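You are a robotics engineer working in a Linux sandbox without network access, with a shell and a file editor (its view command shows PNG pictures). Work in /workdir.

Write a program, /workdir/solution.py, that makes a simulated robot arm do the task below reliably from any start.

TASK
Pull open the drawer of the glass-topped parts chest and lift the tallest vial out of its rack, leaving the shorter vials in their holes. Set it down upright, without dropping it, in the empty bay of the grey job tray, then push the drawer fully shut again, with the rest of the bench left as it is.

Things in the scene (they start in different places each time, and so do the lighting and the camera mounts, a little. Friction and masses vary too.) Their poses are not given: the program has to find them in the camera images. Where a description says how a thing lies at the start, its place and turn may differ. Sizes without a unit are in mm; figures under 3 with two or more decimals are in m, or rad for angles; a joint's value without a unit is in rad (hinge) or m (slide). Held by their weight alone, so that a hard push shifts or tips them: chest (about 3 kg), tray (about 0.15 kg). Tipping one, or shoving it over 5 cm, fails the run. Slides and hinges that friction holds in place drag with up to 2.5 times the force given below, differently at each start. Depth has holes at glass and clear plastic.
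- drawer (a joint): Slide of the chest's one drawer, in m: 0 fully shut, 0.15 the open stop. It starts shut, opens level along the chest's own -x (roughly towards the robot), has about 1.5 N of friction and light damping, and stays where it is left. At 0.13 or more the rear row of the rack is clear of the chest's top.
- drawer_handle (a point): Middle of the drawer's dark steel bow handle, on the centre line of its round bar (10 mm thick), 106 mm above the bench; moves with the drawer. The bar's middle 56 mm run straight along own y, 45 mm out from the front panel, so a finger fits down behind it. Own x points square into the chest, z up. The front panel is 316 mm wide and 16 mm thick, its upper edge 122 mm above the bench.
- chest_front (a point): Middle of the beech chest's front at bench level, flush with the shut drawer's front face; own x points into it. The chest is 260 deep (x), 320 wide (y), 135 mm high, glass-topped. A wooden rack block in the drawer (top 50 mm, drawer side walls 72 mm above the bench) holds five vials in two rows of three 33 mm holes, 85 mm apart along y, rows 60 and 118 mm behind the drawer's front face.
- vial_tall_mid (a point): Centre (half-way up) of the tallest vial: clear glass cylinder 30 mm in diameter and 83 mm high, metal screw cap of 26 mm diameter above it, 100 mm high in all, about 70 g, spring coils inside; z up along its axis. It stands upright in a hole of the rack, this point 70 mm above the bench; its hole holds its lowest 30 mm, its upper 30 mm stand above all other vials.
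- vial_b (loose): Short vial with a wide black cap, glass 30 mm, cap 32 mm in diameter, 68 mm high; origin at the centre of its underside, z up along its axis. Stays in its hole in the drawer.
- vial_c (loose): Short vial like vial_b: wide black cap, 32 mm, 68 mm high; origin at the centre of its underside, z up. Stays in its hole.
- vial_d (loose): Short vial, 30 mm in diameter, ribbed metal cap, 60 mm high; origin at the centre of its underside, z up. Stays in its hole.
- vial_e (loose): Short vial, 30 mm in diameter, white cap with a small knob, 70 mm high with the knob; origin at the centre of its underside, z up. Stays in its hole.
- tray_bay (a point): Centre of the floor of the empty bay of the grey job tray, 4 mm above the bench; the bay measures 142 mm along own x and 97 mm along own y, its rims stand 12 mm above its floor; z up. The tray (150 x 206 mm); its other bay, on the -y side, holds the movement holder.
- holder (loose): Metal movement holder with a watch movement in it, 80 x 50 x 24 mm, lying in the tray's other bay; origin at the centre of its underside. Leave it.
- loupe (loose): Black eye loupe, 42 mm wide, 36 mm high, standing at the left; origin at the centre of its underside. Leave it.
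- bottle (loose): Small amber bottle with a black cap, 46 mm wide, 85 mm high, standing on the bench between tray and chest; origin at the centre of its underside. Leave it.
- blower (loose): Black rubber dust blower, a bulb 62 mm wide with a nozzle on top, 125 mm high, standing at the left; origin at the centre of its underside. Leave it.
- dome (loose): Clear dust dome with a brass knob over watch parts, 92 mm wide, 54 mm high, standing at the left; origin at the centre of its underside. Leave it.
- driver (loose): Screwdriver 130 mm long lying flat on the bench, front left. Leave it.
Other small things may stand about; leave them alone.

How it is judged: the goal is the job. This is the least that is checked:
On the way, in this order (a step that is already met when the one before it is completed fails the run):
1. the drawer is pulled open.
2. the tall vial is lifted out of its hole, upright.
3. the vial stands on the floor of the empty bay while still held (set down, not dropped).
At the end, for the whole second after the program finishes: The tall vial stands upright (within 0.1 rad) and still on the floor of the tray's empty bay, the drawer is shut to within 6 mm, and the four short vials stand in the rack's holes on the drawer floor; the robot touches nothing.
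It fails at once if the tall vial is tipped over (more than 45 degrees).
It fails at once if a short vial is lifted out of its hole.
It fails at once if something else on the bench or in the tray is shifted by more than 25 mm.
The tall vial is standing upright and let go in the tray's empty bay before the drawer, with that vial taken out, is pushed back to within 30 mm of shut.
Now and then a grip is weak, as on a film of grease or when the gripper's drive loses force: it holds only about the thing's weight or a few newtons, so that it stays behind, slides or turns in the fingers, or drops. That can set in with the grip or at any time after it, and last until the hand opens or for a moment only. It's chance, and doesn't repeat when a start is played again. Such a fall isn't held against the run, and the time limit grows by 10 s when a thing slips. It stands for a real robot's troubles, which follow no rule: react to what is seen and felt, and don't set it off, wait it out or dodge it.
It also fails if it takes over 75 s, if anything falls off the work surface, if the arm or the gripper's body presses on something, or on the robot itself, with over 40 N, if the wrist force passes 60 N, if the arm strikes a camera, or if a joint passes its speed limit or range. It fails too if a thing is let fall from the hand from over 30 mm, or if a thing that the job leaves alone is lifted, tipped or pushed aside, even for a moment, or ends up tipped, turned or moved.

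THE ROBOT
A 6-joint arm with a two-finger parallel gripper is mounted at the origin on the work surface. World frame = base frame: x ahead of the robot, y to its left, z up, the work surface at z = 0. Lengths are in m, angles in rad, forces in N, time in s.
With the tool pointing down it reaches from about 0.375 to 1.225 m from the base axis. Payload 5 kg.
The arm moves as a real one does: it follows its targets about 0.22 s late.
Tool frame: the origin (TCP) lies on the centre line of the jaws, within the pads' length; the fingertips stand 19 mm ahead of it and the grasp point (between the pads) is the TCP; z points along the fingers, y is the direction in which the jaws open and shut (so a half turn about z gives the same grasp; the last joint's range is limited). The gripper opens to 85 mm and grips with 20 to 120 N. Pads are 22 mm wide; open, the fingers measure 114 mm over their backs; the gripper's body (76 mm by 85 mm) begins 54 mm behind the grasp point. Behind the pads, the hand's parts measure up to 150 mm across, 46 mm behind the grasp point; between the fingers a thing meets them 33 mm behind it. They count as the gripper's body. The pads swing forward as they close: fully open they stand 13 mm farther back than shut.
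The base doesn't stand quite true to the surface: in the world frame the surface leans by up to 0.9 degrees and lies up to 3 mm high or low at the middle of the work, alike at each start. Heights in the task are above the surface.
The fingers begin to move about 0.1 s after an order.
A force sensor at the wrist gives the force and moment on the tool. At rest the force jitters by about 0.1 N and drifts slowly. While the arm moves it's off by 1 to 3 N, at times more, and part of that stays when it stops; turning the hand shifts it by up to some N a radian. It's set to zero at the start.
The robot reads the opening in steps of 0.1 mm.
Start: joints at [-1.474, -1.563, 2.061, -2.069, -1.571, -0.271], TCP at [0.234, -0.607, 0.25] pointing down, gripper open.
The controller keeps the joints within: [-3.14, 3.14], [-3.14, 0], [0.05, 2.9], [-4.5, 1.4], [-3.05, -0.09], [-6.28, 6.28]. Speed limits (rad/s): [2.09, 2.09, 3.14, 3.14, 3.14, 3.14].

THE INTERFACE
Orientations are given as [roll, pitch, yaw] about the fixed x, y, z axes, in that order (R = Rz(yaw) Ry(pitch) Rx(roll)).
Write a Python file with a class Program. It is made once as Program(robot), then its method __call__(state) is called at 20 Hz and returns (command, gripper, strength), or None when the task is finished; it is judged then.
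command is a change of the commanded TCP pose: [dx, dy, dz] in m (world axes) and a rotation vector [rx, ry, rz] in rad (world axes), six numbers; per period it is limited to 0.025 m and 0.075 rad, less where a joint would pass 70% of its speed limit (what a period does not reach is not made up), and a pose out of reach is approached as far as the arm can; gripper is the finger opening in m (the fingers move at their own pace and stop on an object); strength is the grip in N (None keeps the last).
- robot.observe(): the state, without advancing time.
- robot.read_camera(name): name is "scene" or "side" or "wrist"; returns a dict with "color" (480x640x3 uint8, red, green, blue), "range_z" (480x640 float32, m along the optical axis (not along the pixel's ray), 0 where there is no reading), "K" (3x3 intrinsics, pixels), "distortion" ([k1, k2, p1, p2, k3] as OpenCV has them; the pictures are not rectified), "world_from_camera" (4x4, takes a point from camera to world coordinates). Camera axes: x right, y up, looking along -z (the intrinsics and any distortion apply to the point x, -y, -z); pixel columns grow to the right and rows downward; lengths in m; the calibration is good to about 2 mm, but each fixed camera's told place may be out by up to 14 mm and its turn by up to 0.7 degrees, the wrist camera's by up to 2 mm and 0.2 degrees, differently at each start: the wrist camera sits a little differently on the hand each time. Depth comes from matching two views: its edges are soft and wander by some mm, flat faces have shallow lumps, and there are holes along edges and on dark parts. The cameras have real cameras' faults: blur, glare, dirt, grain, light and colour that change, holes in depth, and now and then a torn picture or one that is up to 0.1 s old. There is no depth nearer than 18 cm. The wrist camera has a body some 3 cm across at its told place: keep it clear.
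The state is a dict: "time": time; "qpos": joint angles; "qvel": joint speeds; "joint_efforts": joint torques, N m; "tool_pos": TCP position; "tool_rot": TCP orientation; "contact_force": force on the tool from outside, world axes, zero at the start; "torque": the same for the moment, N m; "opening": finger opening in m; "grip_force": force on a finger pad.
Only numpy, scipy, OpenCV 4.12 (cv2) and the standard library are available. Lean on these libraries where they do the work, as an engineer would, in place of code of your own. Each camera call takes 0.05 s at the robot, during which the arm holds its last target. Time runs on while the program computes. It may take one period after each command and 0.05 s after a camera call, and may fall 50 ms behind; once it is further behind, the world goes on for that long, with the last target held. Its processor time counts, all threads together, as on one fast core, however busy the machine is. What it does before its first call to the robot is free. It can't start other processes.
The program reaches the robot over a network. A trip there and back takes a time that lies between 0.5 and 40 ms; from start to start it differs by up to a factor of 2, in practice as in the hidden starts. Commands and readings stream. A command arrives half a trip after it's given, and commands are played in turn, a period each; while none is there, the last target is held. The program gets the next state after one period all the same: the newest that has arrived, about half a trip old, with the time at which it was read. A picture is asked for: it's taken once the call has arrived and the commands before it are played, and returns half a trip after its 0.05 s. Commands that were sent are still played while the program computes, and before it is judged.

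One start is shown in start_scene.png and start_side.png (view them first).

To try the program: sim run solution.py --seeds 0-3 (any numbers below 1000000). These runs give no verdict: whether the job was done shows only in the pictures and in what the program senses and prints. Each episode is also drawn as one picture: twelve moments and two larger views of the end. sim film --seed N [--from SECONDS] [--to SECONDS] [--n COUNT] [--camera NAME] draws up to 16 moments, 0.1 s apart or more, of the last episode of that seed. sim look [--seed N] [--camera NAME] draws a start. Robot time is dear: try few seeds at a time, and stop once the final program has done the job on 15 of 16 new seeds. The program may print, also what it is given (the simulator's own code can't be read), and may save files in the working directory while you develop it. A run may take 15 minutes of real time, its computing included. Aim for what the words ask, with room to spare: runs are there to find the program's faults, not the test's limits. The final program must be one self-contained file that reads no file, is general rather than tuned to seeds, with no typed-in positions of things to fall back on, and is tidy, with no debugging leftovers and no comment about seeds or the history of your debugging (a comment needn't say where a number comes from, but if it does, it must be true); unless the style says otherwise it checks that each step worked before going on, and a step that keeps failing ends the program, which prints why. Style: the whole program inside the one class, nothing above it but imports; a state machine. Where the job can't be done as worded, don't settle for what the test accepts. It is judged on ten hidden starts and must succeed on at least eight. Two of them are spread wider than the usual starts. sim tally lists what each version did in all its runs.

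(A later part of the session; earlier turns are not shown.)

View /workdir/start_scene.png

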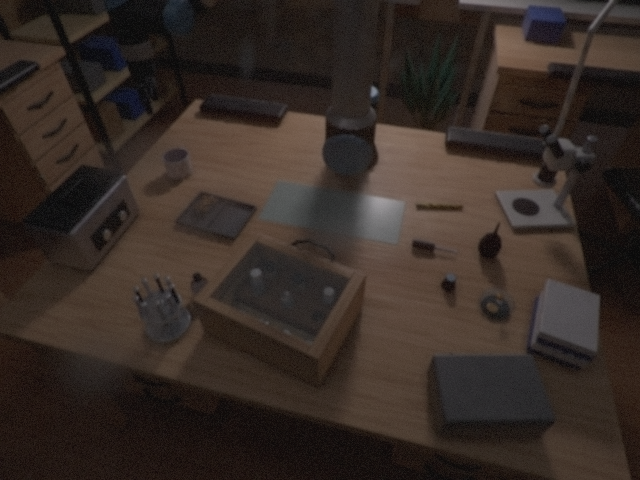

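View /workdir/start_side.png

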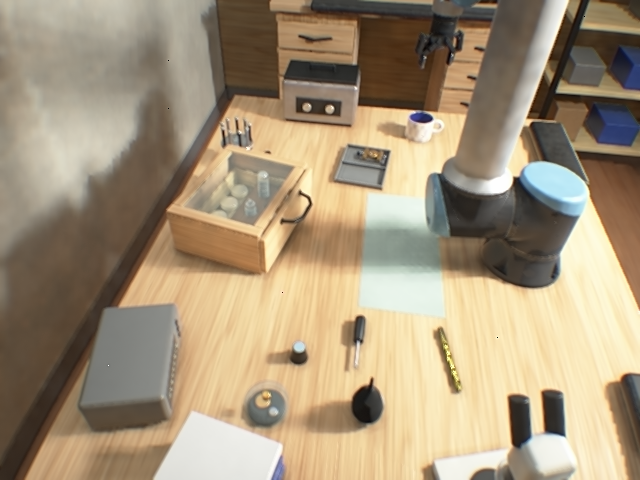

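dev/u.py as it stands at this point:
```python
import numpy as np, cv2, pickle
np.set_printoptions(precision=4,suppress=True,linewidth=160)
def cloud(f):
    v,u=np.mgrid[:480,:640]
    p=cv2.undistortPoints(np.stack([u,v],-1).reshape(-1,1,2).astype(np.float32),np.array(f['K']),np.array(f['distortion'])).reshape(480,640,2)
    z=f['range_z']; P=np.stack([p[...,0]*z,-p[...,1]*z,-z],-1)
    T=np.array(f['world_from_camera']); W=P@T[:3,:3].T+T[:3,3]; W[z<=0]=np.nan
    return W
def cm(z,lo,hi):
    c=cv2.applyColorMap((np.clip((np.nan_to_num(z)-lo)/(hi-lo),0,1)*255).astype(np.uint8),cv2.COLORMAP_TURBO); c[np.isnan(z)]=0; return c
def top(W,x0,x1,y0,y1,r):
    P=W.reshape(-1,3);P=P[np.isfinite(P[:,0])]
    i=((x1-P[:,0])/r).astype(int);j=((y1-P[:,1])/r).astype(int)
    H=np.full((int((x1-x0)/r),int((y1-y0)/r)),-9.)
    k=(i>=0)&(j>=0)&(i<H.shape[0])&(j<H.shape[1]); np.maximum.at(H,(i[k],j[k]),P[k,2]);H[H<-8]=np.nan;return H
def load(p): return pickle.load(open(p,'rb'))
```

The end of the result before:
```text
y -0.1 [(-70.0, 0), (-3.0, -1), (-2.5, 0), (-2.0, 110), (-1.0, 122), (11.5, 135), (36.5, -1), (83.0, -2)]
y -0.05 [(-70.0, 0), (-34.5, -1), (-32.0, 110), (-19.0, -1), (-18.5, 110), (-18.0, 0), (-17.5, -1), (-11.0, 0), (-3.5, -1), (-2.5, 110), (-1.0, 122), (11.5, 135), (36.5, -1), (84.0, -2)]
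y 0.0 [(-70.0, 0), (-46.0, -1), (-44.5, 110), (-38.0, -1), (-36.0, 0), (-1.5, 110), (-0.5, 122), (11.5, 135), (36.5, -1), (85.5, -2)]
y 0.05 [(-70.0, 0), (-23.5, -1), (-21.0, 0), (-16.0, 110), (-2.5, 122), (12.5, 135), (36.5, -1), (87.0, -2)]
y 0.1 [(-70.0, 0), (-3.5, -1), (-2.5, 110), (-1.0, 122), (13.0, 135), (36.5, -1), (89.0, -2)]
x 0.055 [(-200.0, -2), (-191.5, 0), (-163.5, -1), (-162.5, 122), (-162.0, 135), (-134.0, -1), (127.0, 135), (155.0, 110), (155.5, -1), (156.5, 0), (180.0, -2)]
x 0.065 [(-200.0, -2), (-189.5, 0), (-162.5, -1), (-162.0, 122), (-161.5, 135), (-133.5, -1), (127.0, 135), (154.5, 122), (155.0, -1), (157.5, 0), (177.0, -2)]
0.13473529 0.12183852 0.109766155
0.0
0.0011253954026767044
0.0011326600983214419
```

```bash
cd /workdir; cat > solution.py <<'E'
from collections import Counter, deque
from types import SimpleNamespace

import cv2
import numpy as np
from scipy import ndimage, optimize
from scipy.spatial.transform import Rotation


class Program:
    """Moves the tall vial from the chest's drawer to the job tray and shuts the drawer.

    A state machine: each state is a generator method that yields one arm command per
    period and raises StepFailed if its check fails. The fixed cameras find things roughly,
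    the wrist camera measures them. Units are m, rad, N and s. A planar pose is
    [x, y, yaw]; a height is measured from the bench plane fitted to the depth pictures.
    """

    # state: (next state on success, next state on failure)
    TRANSITIONS = {
        "survey": ("find_tray", "survey"),
        "find_tray": ("find_chest", "find_tray"),
        "find_chest": ("open_drawer", "find_chest"),
        "open_drawer": ("check_open", "check_open"),
        "check_open": ("find_vial", "open_drawer"),
        "find_vial": ("grasp_vial", "find_vial"),
        "grasp_vial": ("carry_vial", "find_vial"),
        "carry_vial": ("set_down", "find_vial"),
        "set_down": ("check_placed", "find_vial"),
        "check_placed": ("shut_drawer", "find_vial"),
        "shut_drawer": ("check_shut", "check_shut"),
        "check_shut": ("done", "shut_drawer"),
    }
    MAX_FAILURES = 4

    PERIOD = 0.05
    JAWS_OPEN = 0.085
    GRIP = 40.0
    TRAVEL_HEIGHT = 0.25

    CHEST_TOP = 0.135
    GLASS_FRONT = 0.041
    GLASS_WIDTH = 0.261
    PANEL_TOP = 0.122
    BAR_HEIGHT = 0.106
    BAR_OUT = 0.045
    BAR_THICKNESS = 0.010
    PULL = 0.144
    OPEN_ENOUGH = 0.135

    VIAL_HEIGHT = 0.100
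    VIAL_WIDTH = 0.030
    CAP_WIDTH = 0.026
    GRASP_BELOW_CAP = 0.025
    DRAWER_FLOOR = 0.020

    TRAY_SIZE = (0.150, 0.206)
    BAY_SIZE = (0.142, 0.097)
    BAY_OFFSET = 0.0505
    BAY_FLOOR = 0.004
    TRAY_RIM = 0.016

    class StepFailed(Exception):
        """A state's check failed; the message says why."""

    def __init__(self, robot):
        cv2.setNumThreads(1)
        self.robot = robot
        self.machine = self.run()
        self.failures = Counter()
        self.readings = deque(maxlen=12)
        self.rays = {}
        self.target_pos = self.target_rot = None
        self.jaws = self.JAWS_OPEN
        self.holding = False
        self.bench = np.zeros(3)
        self.tray_guesses = self.tray = self.around_tray = None
        self.chest = self.travel = self.drawer_view = None
        self.cap = self.place_yaw = None

    def __call__(self, state):
        self.readings.append(state)
        command = next(self.machine, None)
        return None if command is None else (command, self.jaws, self.GRIP)

    def run(self):
        self.target_pos = self.sensed("tool_pos")
        self.target_rot = Rotation.from_euler("xyz", self.sensed("tool_rot"))
        state = "survey"
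        while state != "done":
            on_success, on_failure = self.TRANSITIONS[state]
            try:
                yield from getattr(self, state)()
                state = on_success
            except self.StepFailed as reason:
                self.failures[state] += 1
                print(f"{self.sensed('time'):.1f} s: {state} failed: {reason}")
                if self.failures[state] >= self.MAX_FAILURES:
                    print(f"Stopping: {state} keeps failing.")
                    return
                state = on_failure
        print("Done: the vial stands in the tray and the drawer is shut.")

    # ---------------------------------------------------------------- states

    def survey(self):
        """Find the chest and the tray roughly with the fixed cameras."""
        yield from self.wait(self.PERIOD)
        views = [self.look(name) for name in ("scene", "side")]
        self.chest = self.spot_chest(views)
        self.tray_guesses = deque(self.spot_trays(views))

    def find_tray(self):
        """Measure the tray from above; each try takes the next of the survey's guesses."""
        self.tray = self.tray_guesses[0]
        self.tray_guesses.rotate(-1)
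        view = yield from self.inspect_tray()
        self.bench = view.bench
        self.around_tray = view.points[view.height > 0.04][::5]

    def find_chest(self):
        yield from self.inspect_drawer()

    def open_drawer(self):
        slack = yield from self.hook_handle()
        yield from self.move(self.handle_point(self.travel + slack + 0.004), speed=0.02, limit=12)
        yield from self.move(self.handle_point(self.PULL + slack), speed=0.09, limit=12)
        yield from self.unhook_handle(-slack)

    def check_open(self):
        yield from self.inspect_drawer()
        if self.travel < self.OPEN_ENOUGH:
            raise self.StepFailed(f"the drawer is only {self.travel * 1000:.0f} mm open")

    def find_vial(self):
        yield from self.inspect_drawer()
        self.cap = self.measure_cap(self.drawer_view, self.shifted(self.chest, 0.075 - self.travel, 0),
                                    (0.13, 0.28), self.DRAWER_FLOOR)
        if self.cap is None:
            raise self.StepFailed("no tall vial in sight")

    def grasp_vial(self):
        self.jaws = 0.055
        yield from self.move(self.cap + [0, 0, 0.04], self.down(self.chest[2]))
        yield from self.move(self.cap - [0, 0, self.GRASP_BELOW_CAP], speed=0.09, limit=10)
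        yield from self.set_jaws(0.0)
        if abs(self.sensed("opening") - self.VIAL_WIDTH) > 0.003:
            raise self.StepFailed(f"the jaws closed to {self.sensed('opening') * 1000:.1f} mm")
        self.holding = True

    def carry_vial(self):
        bay = self.to_world(self.tray, [0, self.BAY_OFFSET])
        yield from self.move(self.target_pos + [0, 0, 0.035], speed=0.07, limit=12, settle=False)
        yield from self.move(self.above(self.target_pos, self.TRAVEL_HEIGHT), settle=False)
        self.look("wrist")
        yield from self.move(self.above(bay, self.TRAVEL_HEIGHT), self.down(self.roomiest_yaw(bay)), settle=False)

    def set_down(self):
        standing = self.BAY_FLOOR + self.VIAL_HEIGHT - self.GRASP_BELOW_CAP
        yield from self.move(self.above(self.target_pos, standing + 0.045), speed=0.25)
        self.look("wrist")
        yield from self.touch(self.above(self.target_pos, standing - 0.004), 0.012, 2.5)
        self.holding = False
        yield from self.set_jaws(0.055)
        yield from self.move(self.target_pos + [0, 0, 0.06], speed=0.15, settle=False)

    def check_placed(self):
        view = yield from self.inspect_tray()
        bay = self.shifted(self.tray, 0, self.BAY_OFFSET)
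        if self.measure_cap(view, bay, self.BAY_SIZE, self.BAY_FLOOR) is None:
            raise self.StepFailed("the vial isn't standing in the bay")

    def shut_drawer(self):
        slack = yield from self.hook_handle()
        yield from self.move(self.handle_point(self.travel - slack - 0.004), speed=0.02, limit=12)
        yield from self.move(self.handle_point(0.008 - slack), speed=0.09, limit=12)
        yield from self.touch(self.handle_point(-0.004 - slack), 0.006, 3.5)
        yield from self.unhook_handle(slack)

    def check_shut(self):
        yield from self.inspect_drawer()
        if self.travel > 0.003:
            raise self.StepFailed(f"the drawer is still {self.travel * 1000:.0f} mm open")

    # ---------------------------------------------------------------- shared steps

    def inspect_tray(self):
        yield from self.rise()
        self.jaws = self.JAWS_OPEN
        outward = np.arctan2(self.tray[1], self.tray[0])
        yield from self.move(self.above(self.tray, self.TRAVEL_HEIGHT), self.down(outward))
        view = self.look("wrist")
        self.tray = self.measure_tray(view)
        return view

    def inspect_drawer(self):
        yield from self.rise()
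        self.jaws = self.JAWS_OPEN
        yield from self.move(self.above(self.shifted(self.chest, -0.035, 0), 0.29), self.down(self.chest[2]))
        self.drawer_view = self.look("wrist")
        self.chest = self.measure_chest(self.drawer_view)
        self.travel = self.measure_travel(self.drawer_view)

    def handle_point(self, travel):
        bar = self.to_world(self.chest, [-self.BAR_OUT - travel, 0])
        return self.above(bar, self.BAR_HEIGHT + 0.004, self.drawer_view.bench)

    def hook_handle(self):
        """Cage the bar loosely, so the hand can't drag the chest sideways; returns the play."""
        self.jaws = 0.032
        point = self.handle_point(self.travel)
        yield from self.move(self.above(point, 0.20), self.down(self.chest[2] - np.pi / 2))
        yield from self.move(point, speed=0.11, limit=10)
        yield from self.set_jaws(0.018)
        return (self.sensed("opening") - self.BAR_THICKNESS) / 2

    def unhook_handle(self, outward):
        yield from self.move(self.target_pos - np.r_[self.axes(self.chest[2])[:, 0] * outward, 0], settle=False)
        yield from self.set_jaws(0.028)

    def roomiest_yaw(self, xy):
        return self.chest[2] - np.pi / 2

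    # ---------------------------------------------------------------- motion

    def sensed(self, key, count=1):
        """Mean of the last `count` readings of one entry of the robot's state."""
        return np.mean([state[key] for state in list(self.readings)[-count:]], axis=0)

    def command(self, pos, rot):
        """One period: send the arm's target to the given pose and keep an eye on the grip."""
        step = np.r_[pos - self.target_pos, (rot * self.target_rot.inv()).as_rotvec()]
        self.target_pos, self.target_rot = pos, rot
        yield step

    def wait(self, seconds):
        for _ in range(round(seconds / self.PERIOD)):
            yield from self.command(self.target_pos, self.target_rot)

    def move(self, pos, rot=None, speed=0.35, limit=25, settle=True):
        """Move smoothly in a straight line; back off if the force changes by over `limit`."""
        start_pos, start_rot = self.target_pos, self.target_rot
        turn = np.zeros(3) if rot is None else (rot * start_rot.inv()).as_rotvec()
        length, angle = np.linalg.norm(pos - start_pos), np.linalg.norm(turn)
        duration = np.pi * max(length / speed / 2, angle / 2.4, np.sqrt(length / 2.4), np.sqrt(angle / 10))
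        steps = int(np.ceil(duration / self.PERIOD))
        calm = self.sensed("contact_force", 3)
        for i in range(1, steps + (20 if settle else 0) + 1):
            share = (1 - np.cos(np.pi * i / steps)) / 2 if i < steps else 1
            yield from self.command(start_pos + share * (pos - start_pos), Rotation.from_rotvec(share * turn) * start_rot)
            if np.linalg.norm(self.sensed("contact_force", 2) - calm) > limit:
                raise self.StepFailed("the hand met an obstacle")
            if i >= steps and self.arrived():
                return

    def arrived(self):
        lag = self.target_rot * Rotation.from_euler("xyz", self.sensed("tool_rot")).inv()
        return np.linalg.norm(self.target_pos - self.sensed("tool_pos")) < 0.0003 and lag.magnitude() < 0.001

    def touch(self, goal, speed, rise):
        """Creep towards `goal` until the opposing force rises by `rise`; returns whether it did."""
        start = self.target_pos
        length = np.linalg.norm(goal - start)
        direction = (goal - start) / length
        forces = []
        for distance in np.arange(0, length + 0.4 * speed, speed * self.PERIOD):
            yield from self.command(start + direction * min(distance, length), self.target_rot)
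            forces.append(-self.sensed("contact_force") @ direction)
            if len(forces) > 12 and forces[-1] - np.median(forces[-12:-2]) > rise:
                yield from self.command(self.sensed("tool_pos"), self.target_rot)
                yield from self.wait(0.3)
                return True
        return False

    def rise(self):
        if self.target_pos[2] < 0.19:
            yield from self.move(self.above(self.target_pos, 0.20), speed=0.2, settle=False)

    def set_jaws(self, opening):
        """Order an opening and wait until the fingers have stopped."""
        self.jaws = opening
        yield from self.wait(0.3)
        for _ in range(30):
            if abs(self.sensed("opening") - self.sensed("opening", 3)) < 0.00015:
                return
            yield from self.wait(self.PERIOD)

    # ---------------------------------------------------------------- geometry

    @staticmethod
    def down(yaw):
        return Rotation.from_euler("xyz", [np.pi, 0, yaw])

    @staticmethod
    def axes(yaw):
        return np.array([[np.cos(yaw), -np.sin(yaw)], [np.sin(yaw), np.cos(yaw)]])

    def to_world(self, pose, xy):
        return np.asarray(xy) @ self.axes(pose[2]).T + pose[:2]

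    def to_local(self, pose, xy):
        return (np.asarray(xy) - pose[:2]) @ self.axes(pose[2])

    def shifted(self, pose, x, y):
        return np.r_[self.to_world(pose, [x, y]), pose[2]]

    def above(self, place, height, bench=None):
        """The point `height` above the bench at the x and y of `place`."""
        bench = self.bench if bench is None else bench
        return np.r_[place[:2], place[:2] @ bench[:2] + bench[2] + height]

    @staticmethod
    def grid(x_range, y_range, cell):
        return np.dstack(np.meshgrid(np.arange(*x_range, cell), np.arange(*y_range, cell), indexing="ij"))

    @staticmethod
    def box(xy, size_x, size_y):
        """1 inside a centred rectangle and 0 outside, with a soft edge."""
        outside = np.maximum(np.abs(xy[..., 0]) - size_x / 2, np.abs(xy[..., 1]) - size_y / 2)
        return np.clip(0.5 - outside / 0.004, 0, 1)

    # ---------------------------------------------------------------- pictures

    def look(self, name):
        """World points, heights and colours from the median of three pictures."""
        frames = [self.robot.read_camera(name) for _ in range(3)]
        last = frames[-1]
        K, lens, pose = (np.array(last[key], float) for key in ("K", "distortion", "world_from_camera"))
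        if name not in self.rays:
            rows, cols = np.indices(last["range_z"].shape, np.float32)
            flat = cv2.undistortPoints(np.dstack([cols, rows]).reshape(-1, 1, 2), K, lens)
            self.rays[name] = np.dstack([flat.reshape(*rows.shape, 2), np.ones_like(rows)]) * [1, -1, -1]

        def median(key):
            a, b, c = (frame[key] for frame in frames)
            return np.clip(a, np.minimum(b, c), np.maximum(b, c))

        depth = median("range_z")
        depth[depth <= 0] = np.nan
        points = (self.rays[name] * depth[..., None]) @ pose[:3, :3].T + pose[:3, 3]
        bench = self.fit_bench(points)
        height = (points[..., 2] - points[..., :2] @ bench[:2] - bench[2]).astype(np.float32)
        return SimpleNamespace(K=K, lens=lens, pose=pose, points=points, bench=bench, height=height,
                               color=median("color"))

    def fit_bench(self, points):
        """The bench plane as [a, b, c] with z = a x + b y + c."""
        low = points[::4, ::4].reshape(-1, 3)
        low = low[np.abs(low[:, 2]) < 0.05]
        if len(low) < 300:
            raise self.StepFailed("the camera doesn't show the bench")
        design = np.c_[low[:, :2], np.ones(len(low))]
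        plane = np.array([0, 0, np.percentile(low[:, 2], 30)])
        for band in (0.010, 0.007, 0.005, 0.003, 0.002):
            near = np.abs(low[:, 2] - design @ plane) < band
            plane = np.linalg.lstsq(design[near], low[near, 2], rcond=None)[0]
        return plane

    @staticmethod
    def plan_view(view, image, xy, level):
        """Resample one of a view's images at the grid `xy`, `level` above the bench (inf if unseen)."""
        world = np.dstack([xy, xy @ view.bench[:2] + view.bench[2] + level])
        cam = (world - view.pose[:3, 3]) @ view.pose[:3, :3] * [1, -1, -1]
        pixels = cv2.projectPoints(cam.reshape(-1, 3), np.zeros(3), np.zeros(3), view.K, view.lens)[0]
        pixels = pixels.reshape(xy.shape)
        pixels[np.linalg.norm(cam[..., :2], axis=2) > cam[..., 2]] = -10
        return cv2.remap(image.astype(np.float32), pixels.astype(np.float32), None, cv2.INTER_NEAREST,
                         borderValue=np.inf)

    def match(self, image, xy, template, radius, yaws, count=1):
        """The best (score, planar pose) matches of a template in a plan view on the world grid `xy`."""
        cell = xy[1, 0, 0] - xy[0, 0, 0]
        half = round(radius / cell)
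        patch = self.grid((-half, half + 1), (-half, half + 1), 1) * cell
        scores = np.array([cv2.filter2D(image.astype(np.float32), -1, template(patch @ self.axes(yaw)),
                                        borderType=cv2.BORDER_CONSTANT) for yaw in yaws])
        best, found = scores.max(axis=0), []
        for _ in range(count):
            i, j = np.unravel_index(best.argmax(), best.shape)
            found.append((best[i, j], np.r_[xy[i, j], yaws[scores[:, i, j].argmax()]]))
            best[np.linalg.norm(xy - xy[i, j], axis=2) < radius] = -np.inf
        return found

    # ---------------------------------------------------------------- finding things

    def chest_top_cue(self, view, xy, tolerance):
        """+1 where something is as high as the chest's top, -1 where depth has a hole."""
        height = self.plan_view(view, view.height, xy, self.CHEST_TOP)
        return (np.abs(height - self.CHEST_TOP) < tolerance) * 1.0 - np.isnan(height)

    def spot_chest(self, views):
        """Rough pose of the chest's front: its top is a frame around a hole in the depth."""
        def template(p):
            frame = self.box(p, 0.25, 0.32) - self.box(p, 0.20, 0.27)
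            glass = self.box(p, 0.18, 0.25)
            return (frame / frame.sum() - glass / glass.sum()) / 2

        xy = self.grid((0, 1.3), (-1, 1), 0.008)
        cue = np.mean([self.chest_top_cue(view, xy, 0.015) for view in views], axis=0)
        [(score, top)] = self.match(cue, xy, template, 0.21, np.radians(np.arange(-88, 90, 4)))
        if score < 0.35:
            raise self.StepFailed("no chest in sight")
        return self.shifted(top, -0.138, 0)

    def spot_trays(self, views):
        """The likeliest rough tray poses: low patches that are greyer and darker than the bench."""
        def template(p):
            tray = self.box(p, *self.TRAY_SIZE)
            around = self.box(p, *np.add(self.TRAY_SIZE, 0.06)) - tray
            return tray / tray.sum() - around / around.sum()

        xy = self.grid((0, 1.3), (-1, 1), 0.008)
        cue = 0
        for view in views:
            color = np.log(cv2.GaussianBlur(view.color.astype(np.float32), (0, 0), 1.5) + 2)
            layers = np.dstack([view.height, color[..., 0], color[..., 2] - color[..., 0]])
            height, red, blueness = cv2.split(self.plan_view(view, layers, xy, 0.01))
            low = np.abs(height - 0.01) < 0.025
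            grey = np.clip((blueness - np.median(blueness[low])) / 0.2, 0, 1)
            dark = np.clip((np.median(red[low]) - red) / 0.3, 0, 1)
            cue = cue + np.where(low, grey * dark + np.clip(height / 0.008, -1, 1), 0)
        found = self.match(cue, xy, template, 0.17, np.radians(np.arange(-90, 90, 10)), count=3)
        return [pose for _, pose in found]

    def measure_tray(self, view):
        """Pose of the tray's centre from its rims, with the empty bay on its +y side."""
        def template(p):
            folded = np.abs(p) - [0, self.BAY_OFFSET]
            rims = self.box(p, *self.TRAY_SIZE) - self.box(folded, *self.BAY_SIZE)
            beside = (self.box(p, *np.add(self.TRAY_SIZE, 0.024)) - rims
                      - self.box(folded, *np.subtract(self.BAY_SIZE, 0.024)))
            return rims / rims.sum() - beside / beside.sum()

        xy = self.grid((-0.2, 0.2), (-0.2, 0.2), 0.002) + self.tray[:2]
        height = self.plan_view(view, view.height, xy, self.TRAY_RIM)
        rims = np.abs(height - self.TRAY_RIM) < 0.007
        [(score, tray)] = self.match(rims, xy, template, 0.15, np.radians(np.arange(-90, 90, 2)))
        if score < 0.3:
            raise self.StepFailed("no tray under the wrist camera")
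        filled = self.to_local(tray, xy[np.abs(height - 0.022) < 0.010])
        left, right = (self.box(filled - [0, side * self.BAY_OFFSET], 0.12, 0.075).sum() for side in (1, -1))
        return tray if right >= left else tray + [0, 0, np.pi]

    def measure_chest(self, view):
        """Pose of the chest's front from the front and side edges of its glass."""
        def inside_glass(p):
            return np.minimum(p[..., 0] - self.GLASS_FRONT, self.GLASS_WIDTH / 2 - np.abs(p[..., 1]))

        xy = self.to_world(self.chest, self.grid((-0.04, 0.14), (-0.2, 0.2), 0.001))
        cue = self.chest_top_cue(view, xy, 0.005)
        glass = cv2.morphologyEx((cue < 0).astype(np.uint8), cv2.MORPH_OPEN, np.ones((13, 13)))
        edge = xy[ndimage.binary_dilation(glass) & ndimage.binary_dilation(cue > 0)]
        if len(edge) < 300:
            raise self.StepFailed("no chest under the wrist camera")
        chest = self.chest
        for scale in (0.01, 0.001):
            fit = optimize.least_squares(lambda pose: inside_glass(self.to_local(pose, edge)), chest,
                                         loss="cauchy", f_scale=scale)
            chest = fit.x
        if np.mean(np.abs(fit.fun) < 0.002) < 0.6:
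            raise self.StepFailed("the outline under the wrist camera isn't the chest's")
        return chest

    def measure_travel(self, view):
        """How far the drawer is open, from the outer edge of its front panel's top."""
        local = self.grid((-0.175, 0.02), (-0.075, 0.075), 0.0005)
        height = self.plan_view(view, view.height, self.to_world(self.chest, local), self.PANEL_TOP)
        panel = np.mean(np.abs(height - self.PANEL_TOP) < 0.005, axis=1) > 0.5
        if panel.sum() < 10:
            raise self.StepFailed("the drawer's front panel isn't in sight")
        solid = np.mean(height < 0.09, axis=1) < 0.5
        row = panel.argmax()
        while solid[row - 1] and panel.argmax() - row < 6:
            row -= 1
        return -local[row, 0, 0]

    def measure_cap(self, view, area, size, floor):
        """Top centre of the tall vial if it stands on a floor within a rectangle, else None."""
        cell, level = 0.001, floor + self.VIAL_HEIGHT
        xy = self.to_world(area, self.grid((-size[0] / 2, size[0] / 2), (-size[1] / 2, size[1] / 2), cell))
        height = self.plan_view(view, view.height, xy, level)
        top = np.abs(height - level) < 0.006
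        labels, count = ndimage.label(ndimage.binary_fill_holes(ndimage.binary_closing(top, iterations=2)))
        for label in range(1, count + 1):
            blob = labels == label
            centre, radius = cv2.minEnclosingCircle(xy[blob].astype(np.float32))
            if blob.sum() > 200 and abs(2 * radius - self.CAP_WIDTH) < 0.008:
                return self.above(xy[blob].mean(axis=0), np.median(height[blob & top]), view.bench)
        return None
E
cat > dev/rec.py <<'E'

import pickle, os, time as _t
np.set_printoptions(precision=4,suppress=True,linewidth=170)
_Base=Program
class Program(_Base):
    def __init__(s, robot):
        s.L=[];s.F=[];s.cur='';s.R=[]
        class R:
            def read_camera(_,n):
                f=robot.read_camera(n); s.F.append((s.cur,float(s.sensed('time')),n,f)); return f
        super().__init__(R())
        for n in s.TRANSITIONS:
            def w(n=n,g=getattr(s,n)):
                s.cur=n; s.R.append(f"{n}@{s.sensed('time'):.1f}"); return (yield from g())
            setattr(s,n,w)
        for n in [n for n in dir(s) if n.startswith(('measure_','roomiest'))]:
            def w(*a,n=n,g=getattr(s,n),**k):
                r=g(*a,**k); print('  ',s.cur,n,r if not isinstance(r,float) else round(r,4)); return r
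            setattr(s,n,w)
    def __call__(s,st):
        try: r=super().__call__(st)
        except Exception:
            import traceback; print(traceback.format_exc()); r=None
        s.L.append((s.cur,dict(st),s.target_pos,s.jaws))
        if r is None:
            k='%03d_%03d'%(abs(s.F[0][3]['world_from_camera'][0,3])*1e4%1000,abs(s.F[0][3]['world_from_camera'][1,3])*1e4%1000)
            pickle.dump(dict(L=s.L,F=s.F,chest=s.chest,tray=s.tray,bench=s.bench),open(f'/workdir/data/run{k}.pkl','wb')); print('saved',k,' '.join(s.R))
        return r
E
cat solution.py dev/rec.py > dev/t.py; sim run dev/t.py --seeds 8
```

```text
seed 8: ran (51.39 s, 1.15 s of it while the program computed)
  peaks (forces smoothed over 0.04 s; joint_speed as a share of its limit): {'wrist_N': 27.21, 'joint_speed': 0.38}
  printed:
       find_tray measure_tray [ 0.432  -0.424   0.0698]
       find_chest measure_chest [ 0.4847  0.0702 -0.0422]
       find_chest measure_travel 0.001
       check_open measure_chest [ 0.4844  0.0703 -0.044 ]
       check_open measure_travel 0.143
       find_vial measure_chest [ 0.4846  0.0703 -0.0438]
       find_vial measure_travel 0.1435
       find_vial measure_cap [0.4606 0.0707 0.121 ]
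       carry_vial roomiest_yaw -1.6146
       check_placed measure_tray [ 0.432  -0.424   0.0698]
       check_placed measure_cap [ 0.4302 -0.3741  0.1068]
       check_shut measure_chest [ 0.485   0.0701 -0.0428]
       check_shut measure_travel 0.0005
    Done: the vial stands in the tray and the drawer is shut.
    saved 109_084 survey@0.0 find_tray@0.1 find_chest@2.3 open_drawer@5.5 check_open@15.1 find_vial@18.4 grasp_vial@18.8 carry_vial@22.1 set_down@25.9 check_placed@32.7 shut_drawer@34.9 check_shut@46.5
seed 8 drawn, picture: /workdir/pics/film_12_8.png
1 run
```

View /workdir/pics/film_12_8.png

```bash
cd /workdir; cat > dev/log.py <<'E'
from u import *
import sys
d=load(f'/workdir/data/run{sys.argv[1]}.pkl');a,b,n=map(float,sys.argv[2:5])
for c,s,t,j in [l for l in d['L'] if a<=l[1]['time']<=b][::int(n)]:
    print(c[:6],'%.2f'%s['time'],(s['tool_pos']*1e3).round(1),((t-s['tool_pos'])*1e3).round(1),'F',s['contact_force'].round(1),'o %.1f g %.1f'%(s['opening']*1e3,s['grip_force']))
E
cat > dev/fr.py <<'E'
from u import *
import sys
d=load(f'/workdir/data/run{sys.argv[1]}.pkl');T=[]
F=[f for f in d['F'] if f[2]=='wrist' and f[0] in sys.argv[2:]]
F=list({f[1]:f for f in F}.values())
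for c,t,n,f in F[:8]:
    im=f['color'][...,::-1].copy();cv2.putText(im,f'{c} {t:.1f}',(5,20),0,.7,(0,255,255),2)
    T.append(np.hstack([im,cm(cloud(f)[...,2],-.02,.15)]))
if len(T)%2:T.append(T[0]*0)
M=np.vstack([np.hstack(T[i:i+2]) for i in range(0,len(T),2)]);cv2.imwrite('/workdir/pics/m.png',cv2.resize(M,None,fx=.7,fy=.7,interpolation=cv2.INTER_AREA))
E
python3 dev/log.py 109_084 9.5 15 8; python3 dev/log.py 109_084 21 24 2;python3 dev/log.py 109_084 30.6 32.2 1; python3 dev/log.py 109_084 44 46.3 2; python3 dev/fr.py 109_084 find_vial carry_vial set_down check_placed
```

View /workdir/pics/m.png

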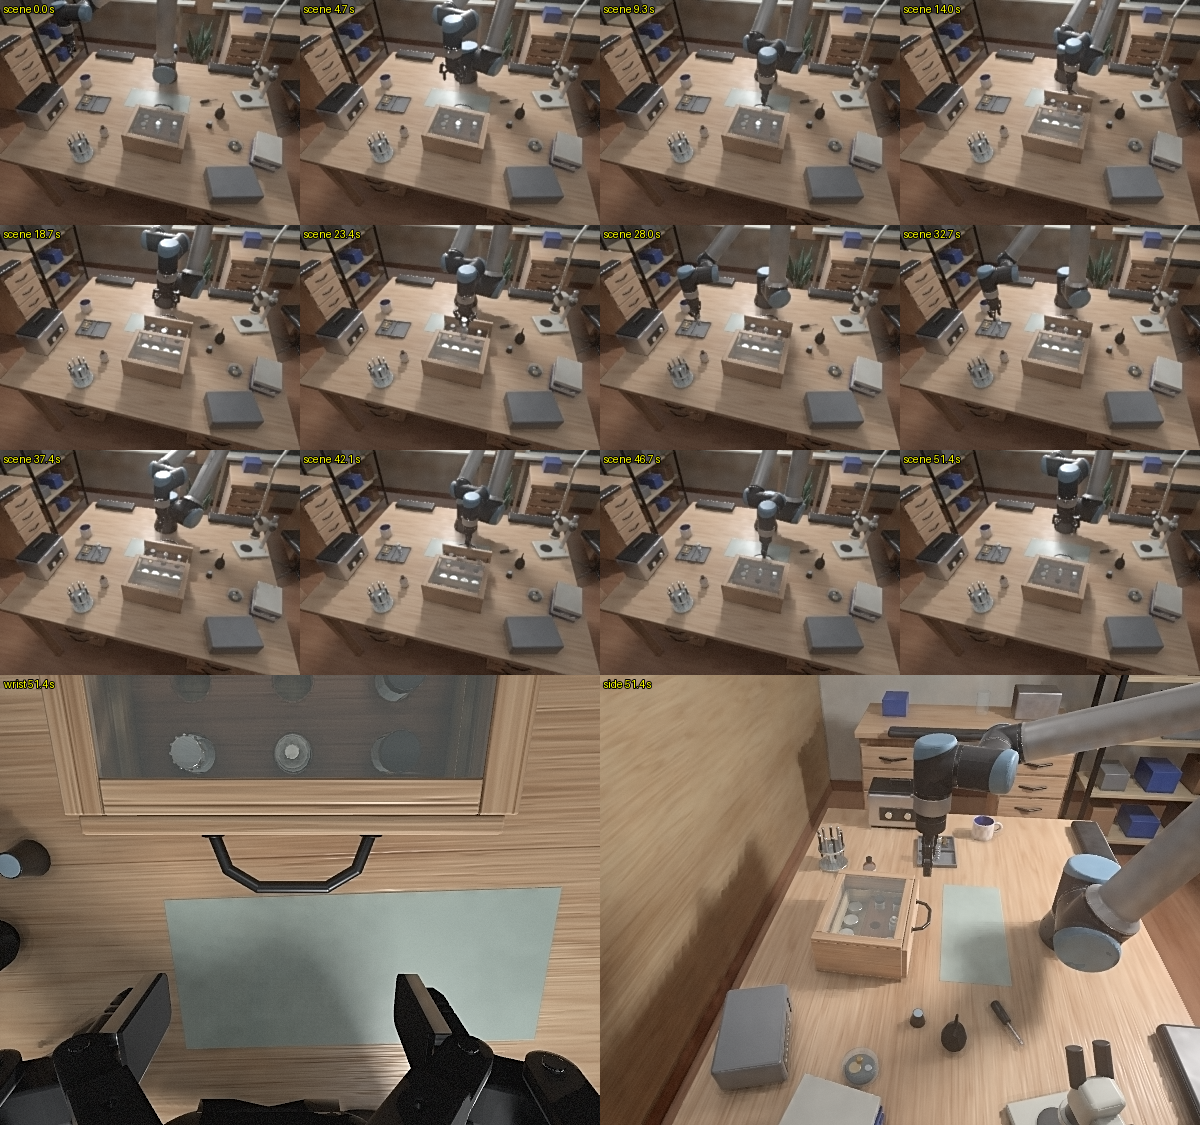

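```text
open_d 9.52 [438.7  72.1 118.5] [-0.   0.  -7.1] F [-2.2  2.5 -0.4] o 32.0 g 0.0
open_d 9.92 [438.7  72.1 111.5] [ 0.  -0.  -0.1] F [-1.2  1.8  0. ] o 32.0 g 0.0
open_d 10.32 [438.7  72.1 111.4] [-1.  0.  0.] F [-1.4  1.6  0.1] o 18.0 g 0.0
open_d 10.72 [435.4  72.3 111.4] [-4.2  0.2 -0.1] F [ 1.9  1.6 -1.8] o 18.0 g 1.3
open_d 11.12 [431.1  72.4 111.4] [-0.4  0.  -0.1] F [ 1.9  1.2 -2.3] o 18.0 g 1.5
open_d 11.52 [429.2  72.5 111.4] [-7.4  0.3 -0.1] F [ 2.5  1.1 -2.9] o 18.0 g 1.6
open_d 11.92 [414.5  73.1 111.4] [-17.2   0.8  -0.1] F [ 2.2  0.4 -3.5] o 18.0 g 1.7
open_d 12.32 [386.2  74.2 111.5] [-22.7   1.1  -0.2] F [ 1.8  1.4 -2.7] o 18.0 g 1.7
open_d 12.72 [351.6  75.6 111.5] [-22.4   1.1  -0.3] F [ 2.2 -0.3 -2.8] o 18.0 g 1.6
open_d 13.12 [319.6  77.  111.5] [-16.5   0.9  -0.4] F [ 2.6 -0.2 -1.7] o 18.0 g 1.6
open_d 13.52 [298.3  77.9 111.4] [-6.3  0.4 -0.3] F [ 2.3 -1.5 -0.6] o 18.0 g 1.5
open_d 13.92 [292.3  78.2 111.3] [-0.5  0.1 -0.2] F [ 1.8 -0.2 -0.4] o 18.0 g 1.5
open_d 14.32 [292.1  78.2 111.3] [-0.2  0.1 -0.2] F [ 1.7 -0.5 -0.3] o 18.0 g 1.5
open_d 14.72 [292.1  78.2 111.3] [ 3.7 -0.  -0.2] F [ 1.  -0.5  0.1] o 18.0 g 1.2
grasp_ 21.02 [460.7  70.7 123.1] [ -0.1   0.  -19.8] F [5.  0.5 0.7] o 55.0 g 0.0
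grasp_ 21.12 [460.7  70.7 115. ] [ -0.1   0.  -16.4] F [ 4.7  0.1 -0.4] o 55.0 g 0.0
grasp_ 21.23 [460.6  70.7 108. ] [ -0.    0.  -11.7] F [ 6.1 -0.5 -0. ] o 55.0 g 0.0
grasp_ 21.32 [460.6  70.7 102.5] [ 0.  -0.  -6.5] F [5.3 0.4 0.5] o 55.0 g 0.0
grasp_ 21.43 [460.6  70.7  98.9] [ 0.  -0.  -2.9] F [ 5.2  0.2 -0.3] o 55.0 g 0.0
grasp_ 21.52 [460.5  70.7  97.1] [ 0.  -0.  -1.1] F [ 5.5 -0.1 -0.1] o 55.0 g 0.0
grasp_ 21.62 [460.5  70.7  96.4] [ 0.  -0.  -0.4] F [ 5.8  0.1 -0.2] o 55.0 g 0.0
grasp_ 21.73 [460.6  70.7  96.1] [ 0.  -0.  -0.1] F [ 5.4  0.  -0.2] o 55.0 g 0.0
grasp_ 21.82 [460.6  70.7  96. ] [ 0. -0. -0.] F [ 5.6  0.1 -0.3] o 49.1 g 0.0
grasp_ 21.93 [460.6  70.7  96. ] [ 0. -0.  0.] F [ 5.6 -0.  -0.2] o 34.3 g 0.0
grasp_ 22.02 [460.7  70.7  96.1] [-0.2  0.  -0.1] F [4.8 0.5 3.3] o 28.8 g 40.1
carry_ 22.12 [460.7  70.7  96.1] [-0.1  0.   1.2] F [4.9 0.2 3.5] o 28.8 g 40.1
carry_ 22.23 [460.7  70.7  96.2] [-0.1 -0.   5. ] F [ 5.3 -0.1  0.2] o 28.8 g 39.9
carry_ 22.32 [460.5  70.7  97. ] [ 0.1 -0.   9.8] F [ 6.  -0.2 -1.1] o 28.8 g 39.8
carry_ 22.43 [460.5  70.7  99.6] [ 0.1 -0.  13.9] F [ 5.4  0.1 -1.2] o 28.8 g 39.8
carry_ 22.52 [460.5  70.7 104. ] [ 0.1 -0.  16.2] F [ 5.6  0.7 -1.4] o 28.8 g 39.8
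carry_ 22.62 [460.5  70.7 109.6] [ 0.1 -0.  16.2] F [ 5.9  0.8 -0.8] o 28.8 g 39.8
carry_ 22.73 [460.6  70.7 115.9] [-0.   0.  13.7] F [ 5.5 -0.5 -0.8] o 28.8 g 39.8
carry_ 22.82 [460.6  70.7 121.7] [-0.  -0.   9.3] F [ 5.4 -0.7 -0.9] o 28.8 g 39.8
carry_ 22.93 [460.6  70.7 126.3] [-0.1 -0.   9.8] F [ 5.4  0.3 -0.4] o 28.8 g 39.8
carry_ 23.02 [460.6  70.7 129.4] [-0.  -0.  21.5] F [ 6.   0.4 -2.1] o 28.8 g 39.8
carry_ 23.12 [460.4  70.7 134.2] [ 0.2 -0.  38.3] F [ 5.3  0.1 -1. ] o 28.8 g 39.8
carry_ 23.23 [460.5  70.7 144.7] [ 0.1 -0.  52.7] F [ 4.8 -0.7 -2.1] o 28.8 g 39.8
carry_ 23.32 [460.8  70.6 161.5] [-0.2  0.  59.6] F [ 4.2 -2.1 -3. ] o 28.8 g 39.8
carry_ 23.43 [461.1  70.6 182.9] [-0.6  0.1 56.8] F [ 5.4  0.9 -0.7] o 28.8 g 39.8
carry_ 23.52 [461.4  70.5 205.5] [-0.8  0.2 44.3] F [ 5.9 -0.5 -1.5] o 28.8 g 39.8
carry_ 23.62 [461.4  70.5 225.5] [-0.9 -0.4 25.6] F [ 5.3  0.2 -0.2] o 28.8 g 39.8
carry_ 23.88 [460.8  70.6 248.3] [-0.6 -5.5  2.9] F [ 5.5 -0.7 -1. ] o 28.8 g 39.7
carry_ 23.98 [460.6  69.9 250. ] [ -1.1 -14.6   1.2] F [ 5.5  0.3 -0.5] o 28.8 g 39.8
set_do 30.63 [ 428.4 -373.6   89.9] [ 0.  -0.1 -3.1] F [-1.2  1.5 -0.8] o 28.8 g 39.8
set_do 30.68 [ 428.4 -373.6   89.4] [ 0.  -0.  -3.1] F [-1.4  1.8 -0.9] o 28.8 g 39.8
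set_do 30.73 [ 428.4 -373.6   88.8] [ 0.  -0.1 -3.1] F [-1.2  1.5 -1.1] o 28.8 g 39.8
set_do 30.78 [ 428.4 -373.6   88.2] [ 0.  -0.1 -3.1] F [-1.2  1.8 -1. ] o 28.8 g 39.8
set_do 30.83 [ 428.4 -373.6   87.6] [ 0.  -0.1 -3.1] F [-1.5  1.8 -1.1] o 28.8 g 39.8
set_do 30.88 [ 428.4 -373.5   87. ] [ 0.  -0.1 -3.1] F [-1.5  1.7 -1. ] o 28.8 g 39.8
set_do 30.93 [ 428.4 -373.6   86.4] [ 0.  -0.1 -3.1] F [-0.9  1.6 -0.6] o 28.8 g 39.8
set_do 30.98 [ 428.4 -373.6   85.8] [ 0.1 -0.1 -3.1] F [-1.3  1.5 -0.9] o 28.8 g 39.8
set_do 31.03 [ 428.4 -373.5   85.2] [ 0.  -0.1 -3.1] F [-1.6  1.8 -0.6] o 28.8 g 39.8
set_do 31.08 [ 428.4 -373.6   84.6] [ 0.  -0.1 -3.1] F [-1.7  1.5 -0.6] o 28.8 g 39.8
set_do 31.13 [ 428.4 -373.6   84. ] [ 0.  -0.1 -3.1] F [-1.2  1.5 -0.9] o 28.8 g 39.8
set_do 31.18 [ 428.4 -373.6   83.4] [ 0.  -0.1 -3.1] F [-1.1  1.5 -0.8] o 28.8 g 39.8
set_do 31.23 [ 428.4 -373.6   82.8] [ 0.  -0.1 -3.1] F [-1.7  1.7 -0.6] o 28.8 g 39.8
set_do 31.28 [ 428.4 -373.6   82.2] [ 0.  -0.  -3.1] F [-1.5  1.5 -0.6] o 28.8 g 39.8
set_do 31.33 [ 428.5 -373.7   81.8] [0. 0. 0.] F [-3.7  3.3 15.8] o 28.8 g 41.4
set_do 31.38 [ 428.8 -374.2   81.7] [-0.3  0.5  0.1] F [-4.4  5.6 24.8] o 28.8 g 42.3
set_do 31.43 [ 429.  -374.6   81.6] [-0.5  0.9  0.1] F [-4.9  6.1 29.1] o 28.8 g 42.7
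set_do 31.48 [ 429.1 -374.6   81.7] [-0.6  0.9  0. ] F [-3.2  5.  19.7] o 28.8 g 41.8
set_do 31.53 [ 429.  -374.5   81.8] [-0.5  0.7 -0. ] F [-0.9  3.4 11.6] o 28.8 g 41.0
set_do 31.58 [ 429.  -374.3   81.8] [-0.4  0.6 -0.1] F [0.3 1.3 6.1] o 28.8 g 40.5
set_do 31.63 [ 428.9 -374.2   81.9] [-0.3  0.5 -0.1] F [-0.5  1.   4.6] o 28.8 g 40.4
set_do 31.68 [ 428.8 -374.1   81.9] [-0.2  0.4 -0.2] F [-0.6  1.2  3.6] o 28.8 g 40.3
set_do 31.73 [ 428.7 -374.1   81.9] [-0.2  0.3 -0.2] F [-0.9  0.9  3. ] o 28.8 g 40.3
set_do 31.78 [ 428.7 -374.    81.9] [-0.1  0.3 -0.2] F [-0.9  1.   2.7] o 28.8 g 40.3
set_do 31.83 [ 428.6 -373.8   81.8] [-0.1  0.1 -0. ] F [-1.4  1.9  0. ] o 34.7 g 0.0
set_do 31.88 [ 428.5 -373.8   81.7] [0. 0. 0.] F [-1.5  1.5  0. ] o 42.0 g 0.0
set_do 31.93 [ 428.5 -373.7   81.7] [ 0.  -0.   0.1] F [-1.4  1.4 -0.1] o 49.5 g 0.0
set_do 31.98 [ 428.6 -373.7   81.7] [-0. -0.  0.] F [-1.4  1.4 -0.1] o 54.7 g 0.0
set_do 32.03 [ 428.5 -373.7   81.7] [ 0. -0.  0.] F [-1.4  1.4  0.1] o 55.0 g 0.0
set_do 32.08 [ 428.5 -373.7   81.7] [ 0.  -0.   0.9] F [-1.5  1.4  0. ] o 55.0 g 0.0
set_do 32.13 [ 428.5 -373.7   81.7] [-0.  -0.   3.5] F [-1.4  1.5  0. ] o 55.0 g 0.0
set_do 32.18 [ 428.5 -373.7   81.7] [ 0.  -0.   7.5] F [-1.4  1.8 -0.1] o 55.0 g 0.0
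shut_d 44.01 [435.4  72.6 111.1] [ 0.5 -0.2  0.1] F [-4.6  3.7  2.2] o 18.0 g 1.5
shut_d 44.11 [435.4  72.5 111.1] [ 1.1 -0.2  0.2] F [-4.5  3.7  2.3] o 18.0 g 1.5
shut_d 44.21 [435.6  72.5 111.1] [ 1.5 -0.2  0.1] F [-4.2  3.8  2.2] o 18.0 g 1.5
shut_d 44.31 [436.1  72.5 111.1] [ 1.6 -0.2  0.1] F [-4.2  3.7  2.1] o 18.0 g 1.5
shut_d 44.41 [436.6  72.5 111.1] [ 1.7 -0.2  0.1] F [-4.3  4.   2. ] o 18.0 g 1.5
shut_d 44.51 [437.2  72.5 111.1] [ 1.8 -0.2  0.2] F [-4.4  3.5  1.9] o 18.0 g 1.5
shut_d 44.61 [437.7  72.5 111.1] [ 1.8 -0.2  0.1] F [-3.8  3.8  2.4] o 18.0 g 1.5
shut_d 44.71 [438.4  72.4 111.1] [ 1.8 -0.2  0.1] F [-4.2  3.9  2.3] o 18.0 g 1.5
shut_d 44.81 [439.   72.4 111.1] [ 1.8 -0.2  0.1] F [-4.5  3.8  2.4] o 18.0 g 1.5
shut_d 44.91 [439.6  72.3 111.2] [ 1.8 -0.2  0.1] F [-4.4  3.9  2.3] o 18.0 g 1.5
shut_d 45.01 [440.1  72.3 111.1] [ 1.8 -0.2  0.1] F [-4.5  3.5  2.3] o 18.0 g 1.5
shut_d 45.11 [440.7  72.3 111.1] [ 1.8 -0.2  0.1] F [-4.5  3.7  2.1] o 18.0 g 1.5
shut_d 45.21 [441.3  72.3 111.1] [ 1.8 -0.2  0.2] F [-4.5  4.   2.2] o 18.0 g 1.5
shut_d 45.31 [441.9  72.3 111.1] [ 1.8 -0.2  0.1] F [-4.5  3.6  2.1] o 18.0 g 1.5
shut_d 45.41 [442.5  72.2 111.1] [ 1.8 -0.2  0.2] F [-4.7  3.8  2.1] o 18.0 g 1.5
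shut_d 45.51 [443.1  72.2 111.1] [ 1.8 -0.2  0.2] F [-4.5  3.6  2.3] o 18.0 g 1.5
shut_d 45.61 [443.7  72.2 111.1] [ 1.8 -0.2  0.2] F [-4.3  4.1  2.3] o 18.0 g 1.5
shut_d 45.71 [444.1  72.2 111. ] [-0.2  0.   0.1] F [-10.7   2.9   8.1] o 18.0 g 4.6
shut_d 45.81 [444.4  72.1 111.1] [-0.4  0.1  0. ] F [-8.3  2.2  6.5] o 18.0 g 3.3
shut_d 45.91 [444.2  72.1 111.1] [-0.3  0.1 -0. ] F [-2.7  1.5  1.4] o 18.0 g 0.7
shut_d 46.01 [444.1  72.2 111.1] [-1.1  0.1  0. ] F [-1.4  1.6  0.3] o 18.0 g 0.0
shut_d 46.11 [444.   72.2 111.1] [-4.   0.2  0. ] F [-1.2  1.5 -0.1] o 18.0 g 0.0
shut_d 46.21 [443.1  72.2 111.1] [-3.1  0.1  0. ] F [-0.9  1.6 -0.1] o 18.0 g 0.0
```

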